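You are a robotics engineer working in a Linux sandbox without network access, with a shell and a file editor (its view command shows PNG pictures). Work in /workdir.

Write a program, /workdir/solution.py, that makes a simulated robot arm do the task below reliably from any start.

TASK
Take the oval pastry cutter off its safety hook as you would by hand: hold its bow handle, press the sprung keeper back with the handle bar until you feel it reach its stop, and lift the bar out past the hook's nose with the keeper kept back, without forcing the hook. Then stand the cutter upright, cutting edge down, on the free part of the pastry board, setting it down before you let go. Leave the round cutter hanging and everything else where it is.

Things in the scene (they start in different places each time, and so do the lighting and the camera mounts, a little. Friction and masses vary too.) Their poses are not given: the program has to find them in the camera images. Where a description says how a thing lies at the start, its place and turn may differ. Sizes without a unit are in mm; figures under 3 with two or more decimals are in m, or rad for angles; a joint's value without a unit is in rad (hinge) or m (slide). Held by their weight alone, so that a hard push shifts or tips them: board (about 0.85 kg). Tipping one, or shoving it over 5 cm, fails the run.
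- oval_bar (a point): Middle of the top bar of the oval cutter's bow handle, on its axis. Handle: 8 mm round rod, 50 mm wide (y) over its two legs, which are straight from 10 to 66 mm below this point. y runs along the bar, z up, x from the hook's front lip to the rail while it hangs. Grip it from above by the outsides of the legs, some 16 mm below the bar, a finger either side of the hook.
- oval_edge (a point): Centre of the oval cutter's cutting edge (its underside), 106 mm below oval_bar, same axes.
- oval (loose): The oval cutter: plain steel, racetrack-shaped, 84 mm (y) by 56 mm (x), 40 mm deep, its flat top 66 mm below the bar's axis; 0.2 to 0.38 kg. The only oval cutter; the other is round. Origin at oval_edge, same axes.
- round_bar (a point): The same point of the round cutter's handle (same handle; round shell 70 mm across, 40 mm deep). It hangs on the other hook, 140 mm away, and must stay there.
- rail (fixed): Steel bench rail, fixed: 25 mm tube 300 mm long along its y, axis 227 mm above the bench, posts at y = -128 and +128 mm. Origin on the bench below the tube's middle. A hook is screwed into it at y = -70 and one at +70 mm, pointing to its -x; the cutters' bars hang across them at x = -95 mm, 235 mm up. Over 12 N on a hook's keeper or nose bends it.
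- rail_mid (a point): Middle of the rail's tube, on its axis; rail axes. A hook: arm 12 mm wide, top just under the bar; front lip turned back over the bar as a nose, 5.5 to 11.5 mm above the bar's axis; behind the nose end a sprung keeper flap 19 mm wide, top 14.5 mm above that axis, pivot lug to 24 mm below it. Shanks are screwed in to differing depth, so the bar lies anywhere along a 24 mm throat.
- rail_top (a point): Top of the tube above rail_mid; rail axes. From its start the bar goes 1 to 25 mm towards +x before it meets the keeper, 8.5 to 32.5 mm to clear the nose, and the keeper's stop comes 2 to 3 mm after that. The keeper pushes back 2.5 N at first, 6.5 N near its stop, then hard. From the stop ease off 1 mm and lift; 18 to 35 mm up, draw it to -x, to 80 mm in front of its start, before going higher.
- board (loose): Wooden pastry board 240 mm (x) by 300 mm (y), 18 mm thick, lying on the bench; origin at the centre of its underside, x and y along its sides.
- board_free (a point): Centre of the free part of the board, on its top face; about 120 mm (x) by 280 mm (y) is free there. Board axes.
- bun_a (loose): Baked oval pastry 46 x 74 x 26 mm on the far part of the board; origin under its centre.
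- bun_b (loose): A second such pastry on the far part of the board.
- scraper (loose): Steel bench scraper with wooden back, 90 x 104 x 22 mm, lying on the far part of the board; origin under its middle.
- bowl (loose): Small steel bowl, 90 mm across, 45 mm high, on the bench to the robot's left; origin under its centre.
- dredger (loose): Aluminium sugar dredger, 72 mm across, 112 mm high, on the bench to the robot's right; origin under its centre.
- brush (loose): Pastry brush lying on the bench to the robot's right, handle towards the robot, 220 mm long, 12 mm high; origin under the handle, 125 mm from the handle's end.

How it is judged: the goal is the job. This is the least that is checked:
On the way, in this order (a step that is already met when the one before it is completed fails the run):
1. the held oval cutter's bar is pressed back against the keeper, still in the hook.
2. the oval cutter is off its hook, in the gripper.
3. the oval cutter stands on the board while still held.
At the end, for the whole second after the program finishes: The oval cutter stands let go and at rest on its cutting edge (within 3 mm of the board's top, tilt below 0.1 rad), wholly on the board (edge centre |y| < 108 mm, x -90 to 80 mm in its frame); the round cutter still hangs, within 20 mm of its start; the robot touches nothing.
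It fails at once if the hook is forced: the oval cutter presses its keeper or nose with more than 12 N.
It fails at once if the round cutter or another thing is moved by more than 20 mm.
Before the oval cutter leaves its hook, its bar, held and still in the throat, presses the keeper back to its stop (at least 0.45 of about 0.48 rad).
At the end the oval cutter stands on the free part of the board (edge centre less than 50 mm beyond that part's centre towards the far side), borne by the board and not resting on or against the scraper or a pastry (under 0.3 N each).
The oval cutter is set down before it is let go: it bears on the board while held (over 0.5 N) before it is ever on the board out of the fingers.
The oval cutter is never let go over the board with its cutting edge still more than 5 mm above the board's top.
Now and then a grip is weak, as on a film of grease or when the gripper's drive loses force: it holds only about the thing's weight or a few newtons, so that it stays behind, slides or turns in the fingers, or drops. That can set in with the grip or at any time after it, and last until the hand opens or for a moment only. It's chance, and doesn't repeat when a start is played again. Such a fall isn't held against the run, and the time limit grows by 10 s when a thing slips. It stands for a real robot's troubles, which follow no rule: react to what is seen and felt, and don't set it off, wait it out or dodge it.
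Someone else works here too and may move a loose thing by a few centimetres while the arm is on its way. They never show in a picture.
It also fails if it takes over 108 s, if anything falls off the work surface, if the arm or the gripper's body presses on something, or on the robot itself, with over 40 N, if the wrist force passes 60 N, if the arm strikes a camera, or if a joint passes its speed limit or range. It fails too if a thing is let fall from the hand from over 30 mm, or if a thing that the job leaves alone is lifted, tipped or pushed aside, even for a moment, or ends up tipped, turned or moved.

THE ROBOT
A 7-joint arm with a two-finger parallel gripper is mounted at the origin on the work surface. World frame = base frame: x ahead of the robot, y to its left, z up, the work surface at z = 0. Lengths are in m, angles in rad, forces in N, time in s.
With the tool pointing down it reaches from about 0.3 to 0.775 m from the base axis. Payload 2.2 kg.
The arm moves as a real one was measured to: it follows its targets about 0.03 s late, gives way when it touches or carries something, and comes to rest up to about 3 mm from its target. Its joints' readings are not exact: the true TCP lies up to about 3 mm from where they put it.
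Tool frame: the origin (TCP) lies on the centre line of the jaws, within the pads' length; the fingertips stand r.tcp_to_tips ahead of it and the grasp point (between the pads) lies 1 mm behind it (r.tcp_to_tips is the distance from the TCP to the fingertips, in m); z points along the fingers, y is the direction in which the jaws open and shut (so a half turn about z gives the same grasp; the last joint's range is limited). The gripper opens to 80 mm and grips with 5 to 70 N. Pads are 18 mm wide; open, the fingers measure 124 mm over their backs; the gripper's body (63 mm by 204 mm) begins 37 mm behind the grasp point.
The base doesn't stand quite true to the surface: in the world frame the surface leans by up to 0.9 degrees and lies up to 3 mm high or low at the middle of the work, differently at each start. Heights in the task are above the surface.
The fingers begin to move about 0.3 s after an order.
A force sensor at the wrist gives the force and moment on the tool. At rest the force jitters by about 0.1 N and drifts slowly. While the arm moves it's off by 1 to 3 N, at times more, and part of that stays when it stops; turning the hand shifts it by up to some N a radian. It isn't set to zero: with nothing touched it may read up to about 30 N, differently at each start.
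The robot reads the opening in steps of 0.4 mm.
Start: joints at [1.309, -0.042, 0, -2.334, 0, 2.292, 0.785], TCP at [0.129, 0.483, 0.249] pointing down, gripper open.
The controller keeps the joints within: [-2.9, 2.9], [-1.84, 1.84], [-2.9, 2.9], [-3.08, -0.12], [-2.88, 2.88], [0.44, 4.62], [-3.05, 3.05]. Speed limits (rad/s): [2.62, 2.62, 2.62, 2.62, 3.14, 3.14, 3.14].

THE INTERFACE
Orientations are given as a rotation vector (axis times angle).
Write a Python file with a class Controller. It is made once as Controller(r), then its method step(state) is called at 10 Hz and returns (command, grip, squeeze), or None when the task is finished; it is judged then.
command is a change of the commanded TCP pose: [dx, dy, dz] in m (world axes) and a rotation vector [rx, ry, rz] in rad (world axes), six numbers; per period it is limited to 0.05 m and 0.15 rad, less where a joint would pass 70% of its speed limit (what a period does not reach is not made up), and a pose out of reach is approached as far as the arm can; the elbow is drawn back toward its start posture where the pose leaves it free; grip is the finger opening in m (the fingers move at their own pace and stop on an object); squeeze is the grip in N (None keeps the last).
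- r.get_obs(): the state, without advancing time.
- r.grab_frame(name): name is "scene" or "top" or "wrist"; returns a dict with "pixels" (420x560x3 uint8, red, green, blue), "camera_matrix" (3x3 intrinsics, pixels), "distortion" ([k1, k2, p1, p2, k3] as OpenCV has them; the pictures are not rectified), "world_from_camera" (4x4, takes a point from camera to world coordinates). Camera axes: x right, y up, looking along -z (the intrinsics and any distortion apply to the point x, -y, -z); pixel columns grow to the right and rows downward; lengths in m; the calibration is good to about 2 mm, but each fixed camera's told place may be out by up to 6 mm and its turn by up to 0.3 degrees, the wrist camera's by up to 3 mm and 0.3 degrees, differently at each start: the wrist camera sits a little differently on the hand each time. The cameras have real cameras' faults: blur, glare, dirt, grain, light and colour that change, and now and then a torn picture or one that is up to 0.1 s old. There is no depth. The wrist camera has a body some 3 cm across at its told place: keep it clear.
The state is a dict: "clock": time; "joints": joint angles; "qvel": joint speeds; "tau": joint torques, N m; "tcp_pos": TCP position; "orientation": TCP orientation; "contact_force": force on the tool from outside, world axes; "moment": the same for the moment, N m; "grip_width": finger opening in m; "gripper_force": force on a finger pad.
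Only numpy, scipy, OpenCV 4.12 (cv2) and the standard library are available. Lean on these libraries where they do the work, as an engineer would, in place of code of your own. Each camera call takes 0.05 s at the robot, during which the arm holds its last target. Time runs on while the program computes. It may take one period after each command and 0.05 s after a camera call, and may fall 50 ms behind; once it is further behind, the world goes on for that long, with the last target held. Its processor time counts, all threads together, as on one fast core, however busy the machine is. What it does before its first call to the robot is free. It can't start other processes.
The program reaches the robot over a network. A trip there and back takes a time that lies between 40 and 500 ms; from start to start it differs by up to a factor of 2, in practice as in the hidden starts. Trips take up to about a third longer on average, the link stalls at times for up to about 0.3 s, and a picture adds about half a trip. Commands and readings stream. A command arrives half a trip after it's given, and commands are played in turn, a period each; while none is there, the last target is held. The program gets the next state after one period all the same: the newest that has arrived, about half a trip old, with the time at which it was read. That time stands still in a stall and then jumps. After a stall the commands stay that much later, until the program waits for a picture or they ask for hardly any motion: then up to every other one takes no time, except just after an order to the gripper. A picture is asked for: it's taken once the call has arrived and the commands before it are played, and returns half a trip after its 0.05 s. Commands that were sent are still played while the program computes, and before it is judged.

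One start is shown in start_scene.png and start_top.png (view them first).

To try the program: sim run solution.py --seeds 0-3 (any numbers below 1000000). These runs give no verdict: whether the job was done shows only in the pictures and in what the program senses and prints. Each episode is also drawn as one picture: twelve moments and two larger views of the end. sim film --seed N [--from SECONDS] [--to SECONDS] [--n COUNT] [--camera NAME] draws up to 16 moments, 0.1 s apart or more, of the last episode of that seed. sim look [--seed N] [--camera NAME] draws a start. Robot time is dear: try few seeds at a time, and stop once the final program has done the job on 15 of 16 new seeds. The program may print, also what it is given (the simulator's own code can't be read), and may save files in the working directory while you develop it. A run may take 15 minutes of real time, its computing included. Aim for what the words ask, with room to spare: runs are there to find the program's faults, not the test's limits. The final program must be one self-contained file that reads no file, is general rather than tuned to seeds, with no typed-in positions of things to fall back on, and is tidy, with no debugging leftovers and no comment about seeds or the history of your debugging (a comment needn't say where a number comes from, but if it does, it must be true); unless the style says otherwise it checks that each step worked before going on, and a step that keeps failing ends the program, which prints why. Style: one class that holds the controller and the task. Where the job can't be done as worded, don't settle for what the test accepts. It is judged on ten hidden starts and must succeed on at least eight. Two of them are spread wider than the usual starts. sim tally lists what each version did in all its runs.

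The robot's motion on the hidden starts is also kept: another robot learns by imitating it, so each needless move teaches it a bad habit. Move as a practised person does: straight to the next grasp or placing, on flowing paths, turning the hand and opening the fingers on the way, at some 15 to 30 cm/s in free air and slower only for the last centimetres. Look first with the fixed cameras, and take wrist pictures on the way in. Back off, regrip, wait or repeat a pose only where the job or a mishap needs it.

View /workdir/start_scene.png

View /workdir/start_top.png

```bash
cd /workdir; ls -la; sim --help; sim run --help; sim look --help; sim film --help; nproc; python3 -c "import cv2,scipy,numpy;print(cv2.__version__,scipy.__version__,numpy.__version__)"; python3 -c "import matplotlib"
```

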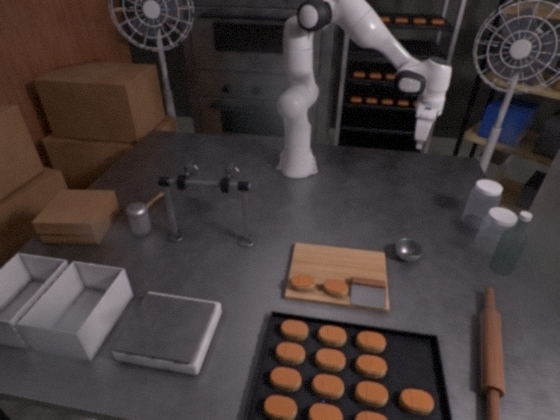

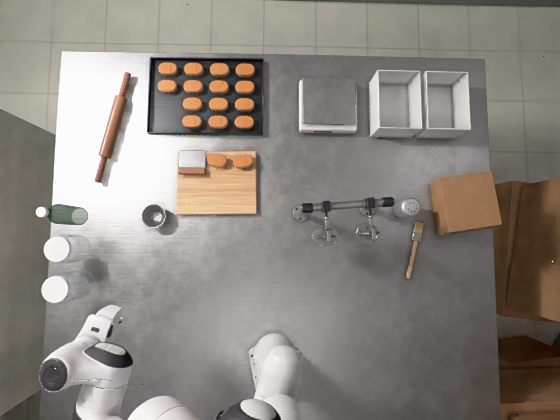

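```text
total 576
drwxr-xr-x  3 agent agent   4096 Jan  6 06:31 .
drwxr-xr-x 23 root  root    4096 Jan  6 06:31 ..
drwxr-xr-x  2 agent agent   4096 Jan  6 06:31 pics
-rw-r--r--  1 agent agent 351508 Jan  1  1970 start_scene.png
-rw-r--r--  1 agent agent 224979 Jan  1  1970 start_top.png
usage: sim [-h] {run,look,film,tally} ...

positional arguments:
  {run,look,film,tally}

options:
  -h, --help            show this help message and exit
usage: sim run [-h] [--seeds SEEDS] [--film] program

positional arguments:
  program

options:
  -h, --help     show this help message and exit
  --seeds SEEDS
  --film
usage: sim look [-h] [--seed SEED] [--camera CAMERA]

options:
  -h, --help       show this help message and exit
  --seed SEED
  --camera CAMERA
usage: sim film [-h] [--seed SEED] [--from START] [--to STOP] [--n N]
                [--camera CAMERA]

options:
  -h, --help       show this help message and exit
  --seed SEED
  --from START
  --to STOP
  --n N
  --camera CAMERA
4
4.12.0 1.16.1 2.3.5
Traceback (most recent call last):
  File "<string>", line 1, in <module>
    import matplotlib
ModuleNotFoundError: No module named 'matplotlib'
```

```bash
cd /workdir; mkdir -p d; cat > probe.py <<'E'
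import numpy as np, pickle, time, os
class Controller:
    def __init__(s,r):
        s.r=r; print(r.tcp_to_tips, [a for a in dir(r) if not a.startswith('_')])
        o=r.get_obs(); print(o)
        fr={n:r.grab_frame(n) for n in ('top','scene','wrist')}
        fr['top2']=r.grab_frame('top')
        print(r.get_obs()['clock'])
        for n,f in fr.items(): print(n,{k:(np.round(v,4).tolist() if k!='pixels' else 0) for k,v in f.items()})
        k=len(os.listdir('d'))
        pickle.dump((o,fr),open('d/p%d_%d.pkl'%(k,os.getpid()),'wb'))
    def step(s,st): return None
E
time sim run probe.py --seeds 0-5; ls d pics
```

```text
seed 0: ran (2.44 s)
  peaks (forces smoothed over 0.04 s; joint_speed as a share of its limit): {'wrist_N': 0.03, 'joint_speed': 0.0}
  printed:
    0.008 ['Unreachable', 'get_obs', 'grab_frame', 'tcp_to_tips']
    {'clock': 0.0, 'joints': array([ 1.30873125e+00, -4.25225073e-02,  1.01232533e-04, -2.33658297e+00,
            3.75703397e-05,  2.29222303e+00,  7.85419062e-01]), 'qvel': array([-0.00217869, -0.00083991, -0.00181239, -0.00059927,  0.00072533,
            0.00291446,  0.00044573]), 'tau': array([ 1.01856478e-02, -2.72974935e+01, -3.08226308e-02,  2.16630439e+01,
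            4.62624138e-01,  2.58310018e+00,  8.43374549e-02]), 'tcp_pos': array([0.12924508, 0.48204511, 0.24856144]), 'orientation': array([ 2.49172216e+00,  1.91154716e+00, -2.31196043e-03]), 'contact_force': array([ 2.39781621,  4.59772199, -7.70048998]), 'moment': array([ 0.11632931, -0.14760872, -0.05464581]), 'gripper_force': 0.0, 'grip_width': 0.08058}
    1.0583
    top {'pixels': 0, 'camera_matrix': [[342.6325, 0.0, 279.8675], [0.0, 342.2388, 208.6338], [0.0, 0.0, 1.0]], 'distortion': [-0.0539, 0.0591, -0.0008, 0.0007, -0.0192], 'world_from_camera': [[-0.0074, 0.9966, -0.0825, 0.4181], [-1.0, -0.0078, -0.0056, -0.0169], [-0.0062, 0.0824, 0.9966, 1.2949], [0.0, 0.0, 0.0, 1.0]]}
    scene {'pixels': 0, 'camera_matrix': [[376.075, 0.0, 280.375], [0.0, 375.9, 209.85], [0.0, 0.0, 1.0]], 'distortion': [-0.028, 0.0185, 0.0, 0.0, 0.0], 'world_from_camera': [[-0.1973, -0.5902, 0.7828, 1.4691], [0.9802, -0.1314, 0.148, 0.1895], [0.0155, 0.7965, 0.6045, 0.9025], [0.0, 0.0, 0.0, 1.0]]}
    wrist {'pixels': 0, 'camera_matrix': [[343.9625, 0.0, 281.4512], [0.0, 343.5338, 210.8125], [0.0, 0.0, 1.0]], 'distortion': [-0.0536, 0.0594, -0.0008, -0.0, -0.0202], 'world_from_camera': [[0.9659, 0.2393, 0.0991, 0.1603], [-0.259, 0.892, 0.3705, 0.5609], [0.0002, -0.3835, 0.9235, 0.3336], [0.0, 0.0, 0.0, 1.0]]}
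    top2 {'pixels': 0, 'camera_matrix': [[342.6325, 0.0, 279.8675], [0.0, 342.2388, 208.6338], [0.0, 0.0, 1.0]], 'distortion': [-0.0539, 0.0591, -0.0008, 0.0007, -0.0192], 'world_from_camera': [[-0.0074, 0.9966, -0.0825, 0.4181], [-1.0, -0.0078, -0.0056, -0.0169], [-0.0062, 0.0824, 0.9966, 1.2949], [0.0, 0.0, 0.0, 1.0]]}
seed 1: ran (2.68 s)
  peaks (forces smoothed over 0.04 s; joint_speed as a share of its limit): {'wrist_N': 0.03, 'joint_speed': 0.0}
  printed:
    0.008 ['Unreachable', 'get_obs', 'grab_frame', 'tcp_to_tips']
    {'clock': 0.0, 'joints': array([ 1.30876324e+00, -4.25200854e-02,  9.99907545e-05, -2.33658579e+00,
            3.87855808e-05,  2.29223058e+00,  7.85414553e-01]), 'qvel': array([-1.87047784e-03, -4.63479757e-06,  2.31942998e-03,  1.99459451e-03,
            1.25002964e-03,  1.82756637e-03,  1.11099396e-03]), 'tau': array([ -0.26695608, -27.01771303,  -0.30852311,  21.79943903,
             0.47880002,   2.60700259,   0.0860619 ]), 'tcp_pos': array([0.1292302 , 0.48204936, 0.24855968]), 'orientation': array([ 2.49169094e+00,  1.91159139e+00, -2.30998652e-03]), 'contact_force': array([ 0.68167085, -4.39090038, -1.98588479]), 'moment': array([-0.04580904,  0.00241981, -0.04486976]), 'gripper_force': 0.0, 'grip_width': 0.08058}
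    1.2583
    top {'pixels': 0, 'camera_matrix': [[342.6325, 0.0, 279.8675], [0.0, 342.2388, 208.6338], [0.0, 0.0, 1.0]], 'distortion': [-0.0539, 0.0591, -0.0008, 0.0007, -0.0192], 'world_from_camera': [[-0.0205, 0.9967, -0.0791, 0.4157], [-0.9998, -0.0204, 0.0013, 0.0052], [-0.0003, 0.0791, 0.9969, 1.3151], [0.0, 0.0, 0.0, 1.0]]}
    scene {'pixels': 0, 'camera_matrix': [[376.075, 0.0, 280.375], [0.0, 375.9, 209.85], [0.0, 0.0, 1.0]], 'distortion': [-0.028, 0.0185, 0.0, 0.0, 0.0], 'world_from_camera': [[-0.1688, -0.5691, 0.8047, 1.4827], [0.9856, -0.104, 0.1332, 0.1741], [0.0078, 0.8156, 0.5785, 0.8493], [0.0, 0.0, 0.0, 1.0]]}
    wrist {'pixels': 0, 'camera_matrix': [[343.9625, 0.0, 281.4512], [0.0, 343.5338, 210.8125], [0.0, 0.0, 1.0]], 'distortion': [-0.0536, 0.0594, -0.0008, -0.0, -0.0202], 'world_from_camera': [[0.9659, 0.2393, 0.0991, 0.1603], [-0.259, 0.892, 0.3705, 0.5609], [0.0002, -0.3835, 0.9235, 0.3336], [0.0, 0.0, 0.0, 1.0]]}
    top2 {'pixels': 0, 'camera_matrix': [[342.6325, 0.0, 279.8675], [0.0, 342.2388, 208.6338], [0.0, 0.0, 1.0]], 'distortion': [-0.0539, 0.0591, -0.0008, 0.0007, -0.0192], 'world_from_camera': [[-0.0205, 0.9967, -0.0791, 0.4157], [-0.9998, -0.0204, 0.0013, 0.0052], [-0.0003, 0.0791, 0.9969, 1.3151], [0.0, 0.0, 0.0, 1.0]]}
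seed 2: ran (2.28 s)
  peaks (forces smoothed over 0.04 s; joint_speed as a share of its limit): {'wrist_N': 0.02, 'joint_speed': 0.0}
  printed:
    0.008 ['Unreachable', 'get_obs', 'grab_frame', 'tcp_to_tips']
    {'clock': 0.0, 'joints': array([ 1.30872476e+00, -4.25204459e-02,  9.81547129e-05, -2.33658319e+00,
            3.51698636e-05,  2.29223067e+00,  7.85415867e-01]), 'qvel': array([ 0.00133069,  0.00098231,  0.00152532, -0.001289  ,  0.00115689,
            0.00057526,  0.00047547]), 'tau': array([  0.07985557, -27.35793806,   0.03129821,  21.63326374,
             0.46257494,   2.57880704,   0.07477252]), 'tcp_pos': array([0.12925027, 0.48204512, 0.24856099]), 'orientation': array([ 2.49172829e+00,  1.91154239e+00, -2.30368945e-03]), 'contact_force': array([-0.1793758 , -1.66682801, -6.61041694]), 'moment': array([ 0.05068823,  0.09974835, -0.02842801]), 'gripper_force': 0.0, 'grip_width': 0.08058}
    0.9
    top {'pixels': 0, 'camera_matrix': [[342.6325, 0.0, 279.8675], [0.0, 342.2388, 208.6338], [0.0, 0.0, 1.0]], 'distortion': [-0.0539, 0.0591, -0.0008, 0.0007, -0.0192], 'world_from_camera': [[0.0121, 0.9959, -0.0897, 0.4071], [-0.9998, 0.0135, 0.0145, 0.0069], [0.0157, 0.0896, 0.9959, 1.3201], [0.0, 0.0, 0.0, 1.0]]}
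    scene {'pixels': 0, 'camera_matrix': [[376.075, 0.0, 280.375], [0.0, 375.9, 209.85], [0.0, 0.0, 1.0]], 'distortion': [-0.028, 0.0185, 0.0, 0.0, 0.0], 'world_from_camera': [[-0.198, -0.5894, 0.7832, 1.4853], [0.9802, -0.1112, 0.1641, 0.1954], [-0.0096, 0.8002, 0.5997, 0.8874], [0.0, 0.0, 0.0, 1.0]]}
    wrist {'pixels': 0, 'camera_matrix': [[343.9625, 0.0, 281.4512], [0.0, 343.5338, 210.8125], [0.0, 0.0, 1.0]], 'distortion': [-0.0536, 0.0594, -0.0008, -0.0, -0.0202], 'world_from_camera': [[0.9659, 0.2393, 0.0991, 0.1603], [-0.259, 0.892, 0.3705, 0.5609], [0.0002, -0.3835, 0.9235, 0.3336], [0.0, 0.0, 0.0, 1.0]]}
    top2 {'pixels': 0, 'camera_matrix': [[342.6325, 0.0, 279.8675], [0.0, 342.2388, 208.6338], [0.0, 0.0, 1.0]], 'distortion': [-0.0539, 0.0591, -0.0008, 0.0007, -0.0192], 'world_from_camera': [[0.0121, 0.9959, -0.0897, 0.4071], [-0.9998, 0.0135, 0.0145, 0.0069], [0.0157, 0.0896, 0.9959, 1.3201], [0.0, 0.0, 0.0, 1.0]]}
seed 3: ran (2.69 s)
  peaks (forces smoothed over 0.04 s; joint_speed as a share of its limit): {'wrist_N': 0.04, 'joint_speed': 0.0}
  printed:
    0.008 ['Unreachable', 'get_obs', 'grab_frame', 'tcp_to_tips']
    {'clock': 0.0, 'joints': array([ 1.30864327e+00, -4.25216437e-02,  8.14362200e-05, -2.33658368e+00,
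            3.99002148e-05,  2.29222666e+00,  7.85416925e-01]), 'qvel': array([ 2.31551565e-04,  1.22241098e-03, -6.90939281e-04, -1.10710623e-03,
           -8.32888902e-05, -6.58979398e-04, -9.31314688e-05]), 'tau': array([  0.49004768, -27.29170151,   0.44281108,  21.65272996,
             0.45622247,   2.58819544,   0.07840669]), 'tcp_pos': array([0.12929684, 0.48203166, 0.24856103]), 'orientation': array([ 2.49182727e+00,  1.91141571e+00, -2.31196337e-03]), 'contact_force': array([2.17250892e+00, 6.99738981e-04, 2.21313885e-01]), 'moment': array([-0.00173109, -0.0333358 , -0.02294165]), 'gripper_force': 0.0, 'grip_width': 0.08058}
    1.2917
    top {'pixels': 0, 'camera_matrix': [[342.6325, 0.0, 279.8675], [0.0, 342.2388, 208.6338], [0.0, 0.0, 1.0]], 'distortion': [-0.0539, 0.0591, -0.0008, 0.0007, -0.0192], 'world_from_camera': [[0.0236, 0.9971, -0.0725, 0.4051], [-0.9996, 0.0226, -0.0144, -0.0011], [-0.0127, 0.0728, 0.9973, 1.3159], [0.0, 0.0, 0.0, 1.0]]}
    scene {'pixels': 0, 'camera_matrix': [[376.075, 0.0, 280.375], [0.0, 375.9, 209.85], [0.0, 0.0, 1.0]], 'distortion': [-0.028, 0.0185, 0.0, 0.0, 0.0], 'world_from_camera': [[-0.1921, -0.6014, 0.7755, 1.4741], [0.9814, -0.1135, 0.1551, 0.1839], [-0.0053, 0.7909, 0.612, 0.8985], [0.0, 0.0, 0.0, 1.0]]}
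    wrist {'pixels': 0, 'camera_matrix': [[343.9625, 0.0, 281.4512], [0.0, 343.5338, 210.8125], [0.0, 0.0, 1.0]], 'distortion': [-0.0536, 0.0594, -0.0008, -0.0, -0.0202], 'world_from_camera': [[0.9658, 0.2394, 0.0992, 0.1603], [-0.2591, 0.892, 0.3705, 0.5609], [0.0002, -0.3835, 0.9235, 0.3336], [0.0, 0.0, 0.0, 1.0]]}
    top2 {'pixels': 0, 'camera_matrix': [[342.6325, 0.0, 279.8675], [0.0, 342.2388, 208.6338], [0.0, 0.0, 1.0]], 'distortion': [-0.0539, 0.0591, -0.0008, 0.0007, -0.0192], 'world_from_camera': [[0.0236, 0.9971, -0.0725, 0.4051], [-0.9996, 0.0226, -0.0144, -0.0011], [-0.0127, 0.0728, 0.9973, 1.3159], [0.0, 0.0, 0.0, 1.0]]}
seed 4: ran (2.59 s)
  peaks (forces smoothed over 0.04 s; joint_speed as a share of its limit): {'wrist_N': 0.02, 'joint_speed': 0.0}
  printed:
    0.008 ['Unreachable', 'get_obs', 'grab_frame', 'tcp_to_tips']
    {'clock': 0.0, 'joints': array([ 1.30875866e+00, -4.25201792e-02,  9.91399510e-05, -2.33658219e+00,
            3.96483965e-05,  2.29222910e+00,  7.85411925e-01]), 'qvel': array([-0.00058172, -0.00035924, -0.00119442,  0.00076379,  0.00084123,
           -0.00023865, -0.00020608]), 'tau': array([ -0.15606793, -27.01403614,  -0.2072065 ,  21.80052177,
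             0.46869067,   2.61661512,   0.0749124 ]), 'tcp_pos': array([0.12923303, 0.48204979, 0.24856115]), 'orientation': array([ 2.49169567e+00,  1.91158834e+00, -2.30789024e-03]), 'contact_force': array([-5.4175856 , -0.46169894, -1.63380474]), 'moment': array([ 0.01709676,  0.16170455, -0.04697971]), 'gripper_force': 0.0, 'grip_width': 0.08058}
    1.2
    top {'pixels': 0, 'camera_matrix': [[342.6325, 0.0, 279.8675], [0.0, 342.2388, 208.6338], [0.0, 0.0, 1.0]], 'distortion': [-0.0539, 0.0591, -0.0008, 0.0007, -0.0192], 'world_from_camera': [[0.0132, 0.996, -0.0882, 0.4135], [-0.9998, 0.0118, -0.0156, -0.0047], [-0.0145, 0.0884, 0.996, 1.3189], [0.0, 0.0, 0.0, 1.0]]}
    scene {'pixels': 0, 'camera_matrix': [[376.075, 0.0, 280.375], [0.0, 375.9, 209.85], [0.0, 0.0, 1.0]], 'distortion': [-0.028, 0.0185, 0.0, 0.0, 0.0], 'world_from_camera': [[-0.1835, -0.5652, 0.8043, 1.4919], [0.983, -0.0973, 0.156, 0.2151], [-0.0099, 0.8192, 0.5734, 0.8793], [0.0, 0.0, 0.0, 1.0]]}
    wrist {'pixels': 0, 'camera_matrix': [[343.9625, 0.0, 281.4512], [0.0, 343.5338, 210.8125], [0.0, 0.0, 1.0]], 'distortion': [-0.0536, 0.0594, -0.0008, -0.0, -0.0202], 'world_from_camera': [[0.9659, 0.2393, 0.0991, 0.1603], [-0.259, 0.892, 0.3705, 0.5609], [0.0002, -0.3835, 0.9235, 0.3336], [0.0, 0.0, 0.0, 1.0]]}
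    top2 {'pixels': 0, 'camera_matrix': [[342.6325, 0.0, 279.8675], [0.0, 342.2388, 208.6338], [0.0, 0.0, 1.0]], 'distortion': [-0.0539, 0.0591, -0.0008, 0.0007, -0.0192], 'world_from_camera': [[0.0132, 0.996, -0.0882, 0.4135], [-0.9998, 0.0118, -0.0156, -0.0047], [-0.0145, 0.0884, 0.996, 1.3189], [0.0, 0.0, 0.0, 1.0]]}
seed 5: ran (2.63 s)
  peaks (forces smoothed over 0.04 s; joint_speed as a share of its limit): {'wrist_N': 0.03, 'joint_speed': 0.0}
  printed:
    0.008 ['Unreachable', 'get_obs', 'grab_frame', 'tcp_to_tips']
    {'clock': 0.0, 'joints': array([ 1.30873956e+00, -4.25226261e-02,  9.80587751e-05, -2.33658705e+00,
            3.88684787e-05,  2.29222476e+00,  7.85410678e-01]), 'qvel': array([-0.00106416, -0.00191815,  0.00063313, -0.00060029,  0.00072081,
           -0.00244667, -0.00125854]), 'tau': array([-1.41308017e-02, -2.74028782e+01, -6.18025047e-02,  2.16044208e+01,
            4.58239568e-01,  2.57385938e+00,  8.81589254e-02]), 'tcp_pos': array([0.12924214, 0.48204459, 0.2485599 ]), 'orientation': array([ 2.49170968e+00,  1.91156264e+00, -2.31579073e-03]), 'contact_force': array([ 1.04758248, -5.40619336, -1.05871299]), 'moment': array([-0.3179224 , -0.10176004,  0.22623784]), 'gripper_force': 0.0, 'grip_width': 0.08058}
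    1.2417
    top {'pixels': 0, 'camera_matrix': [[342.6325, 0.0, 279.8675], [0.0, 342.2388, 208.6338], [0.0, 0.0, 1.0]], 'distortion': [-0.0539, 0.0591, -0.0008, 0.0007, -0.0192], 'world_from_camera': [[-0.0161, 0.9969, -0.0768, 0.4115], [-0.9999, -0.0157, 0.0056, -0.0014], [0.0044, 0.0769, 0.997, 1.303], [0.0, 0.0, 0.0, 1.0]]}
    scene {'pixels': 0, 'camera_matrix': [[376.075, 0.0, 280.375], [0.0, 375.9, 209.85], [0.0, 0.0, 1.0]], 'distortion': [-0.028, 0.0185, 0.0, 0.0, 0.0], 'world_from_camera': [[-0.207, -0.5795, 0.7882, 1.4756], [0.9779, -0.1465, 0.1491, 0.1727], [0.0291, 0.8017, 0.597, 0.887], [0.0, 0.0, 0.0, 1.0]]}
    wrist {'pixels': 0, 'camera_matrix': [[343.9625, 0.0, 281.4512], [0.0, 343.5338, 210.8125], [0.0, 0.0, 1.0]], 'distortion': [-0.0536, 0.0594, -0.0008, -0.0, -0.0202], 'world_from_camera': [[0.9659, 0.2393, 0.0991, 0.1603], [-0.259, 0.892, 0.3705, 0.5609], [0.0002, -0.3835, 0.9235, 0.3336], [0.0, 0.0, 0.0, 1.0]]}
    top2 {'pixels': 0, 'camera_matrix': [[342.6325, 0.0, 279.8675], [0.0, 342.2388, 208.6338], [0.0, 0.0, 1.0]], 'distortion': [-0.0539, 0.0591, -0.0008, 0.0007, -0.0192], 'world_from_camera': [[-0.0161, 0.9969, -0.0768, 0.4115], [-0.9999, -0.0157, 0.0056, -0.0014], [0.0044, 0.0769, 0.997, 1.303], [0.0, 0.0, 0.0, 1.0]]}
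6 run
d:
p0_868.pkl
p1_872.pkl
p2_869.pkl
p3_871.pkl
p4_1775.pkl
p5_1778.pkl

pics:

real	0m27.810s
user	0m0.036s
sys	0m0.004s
```

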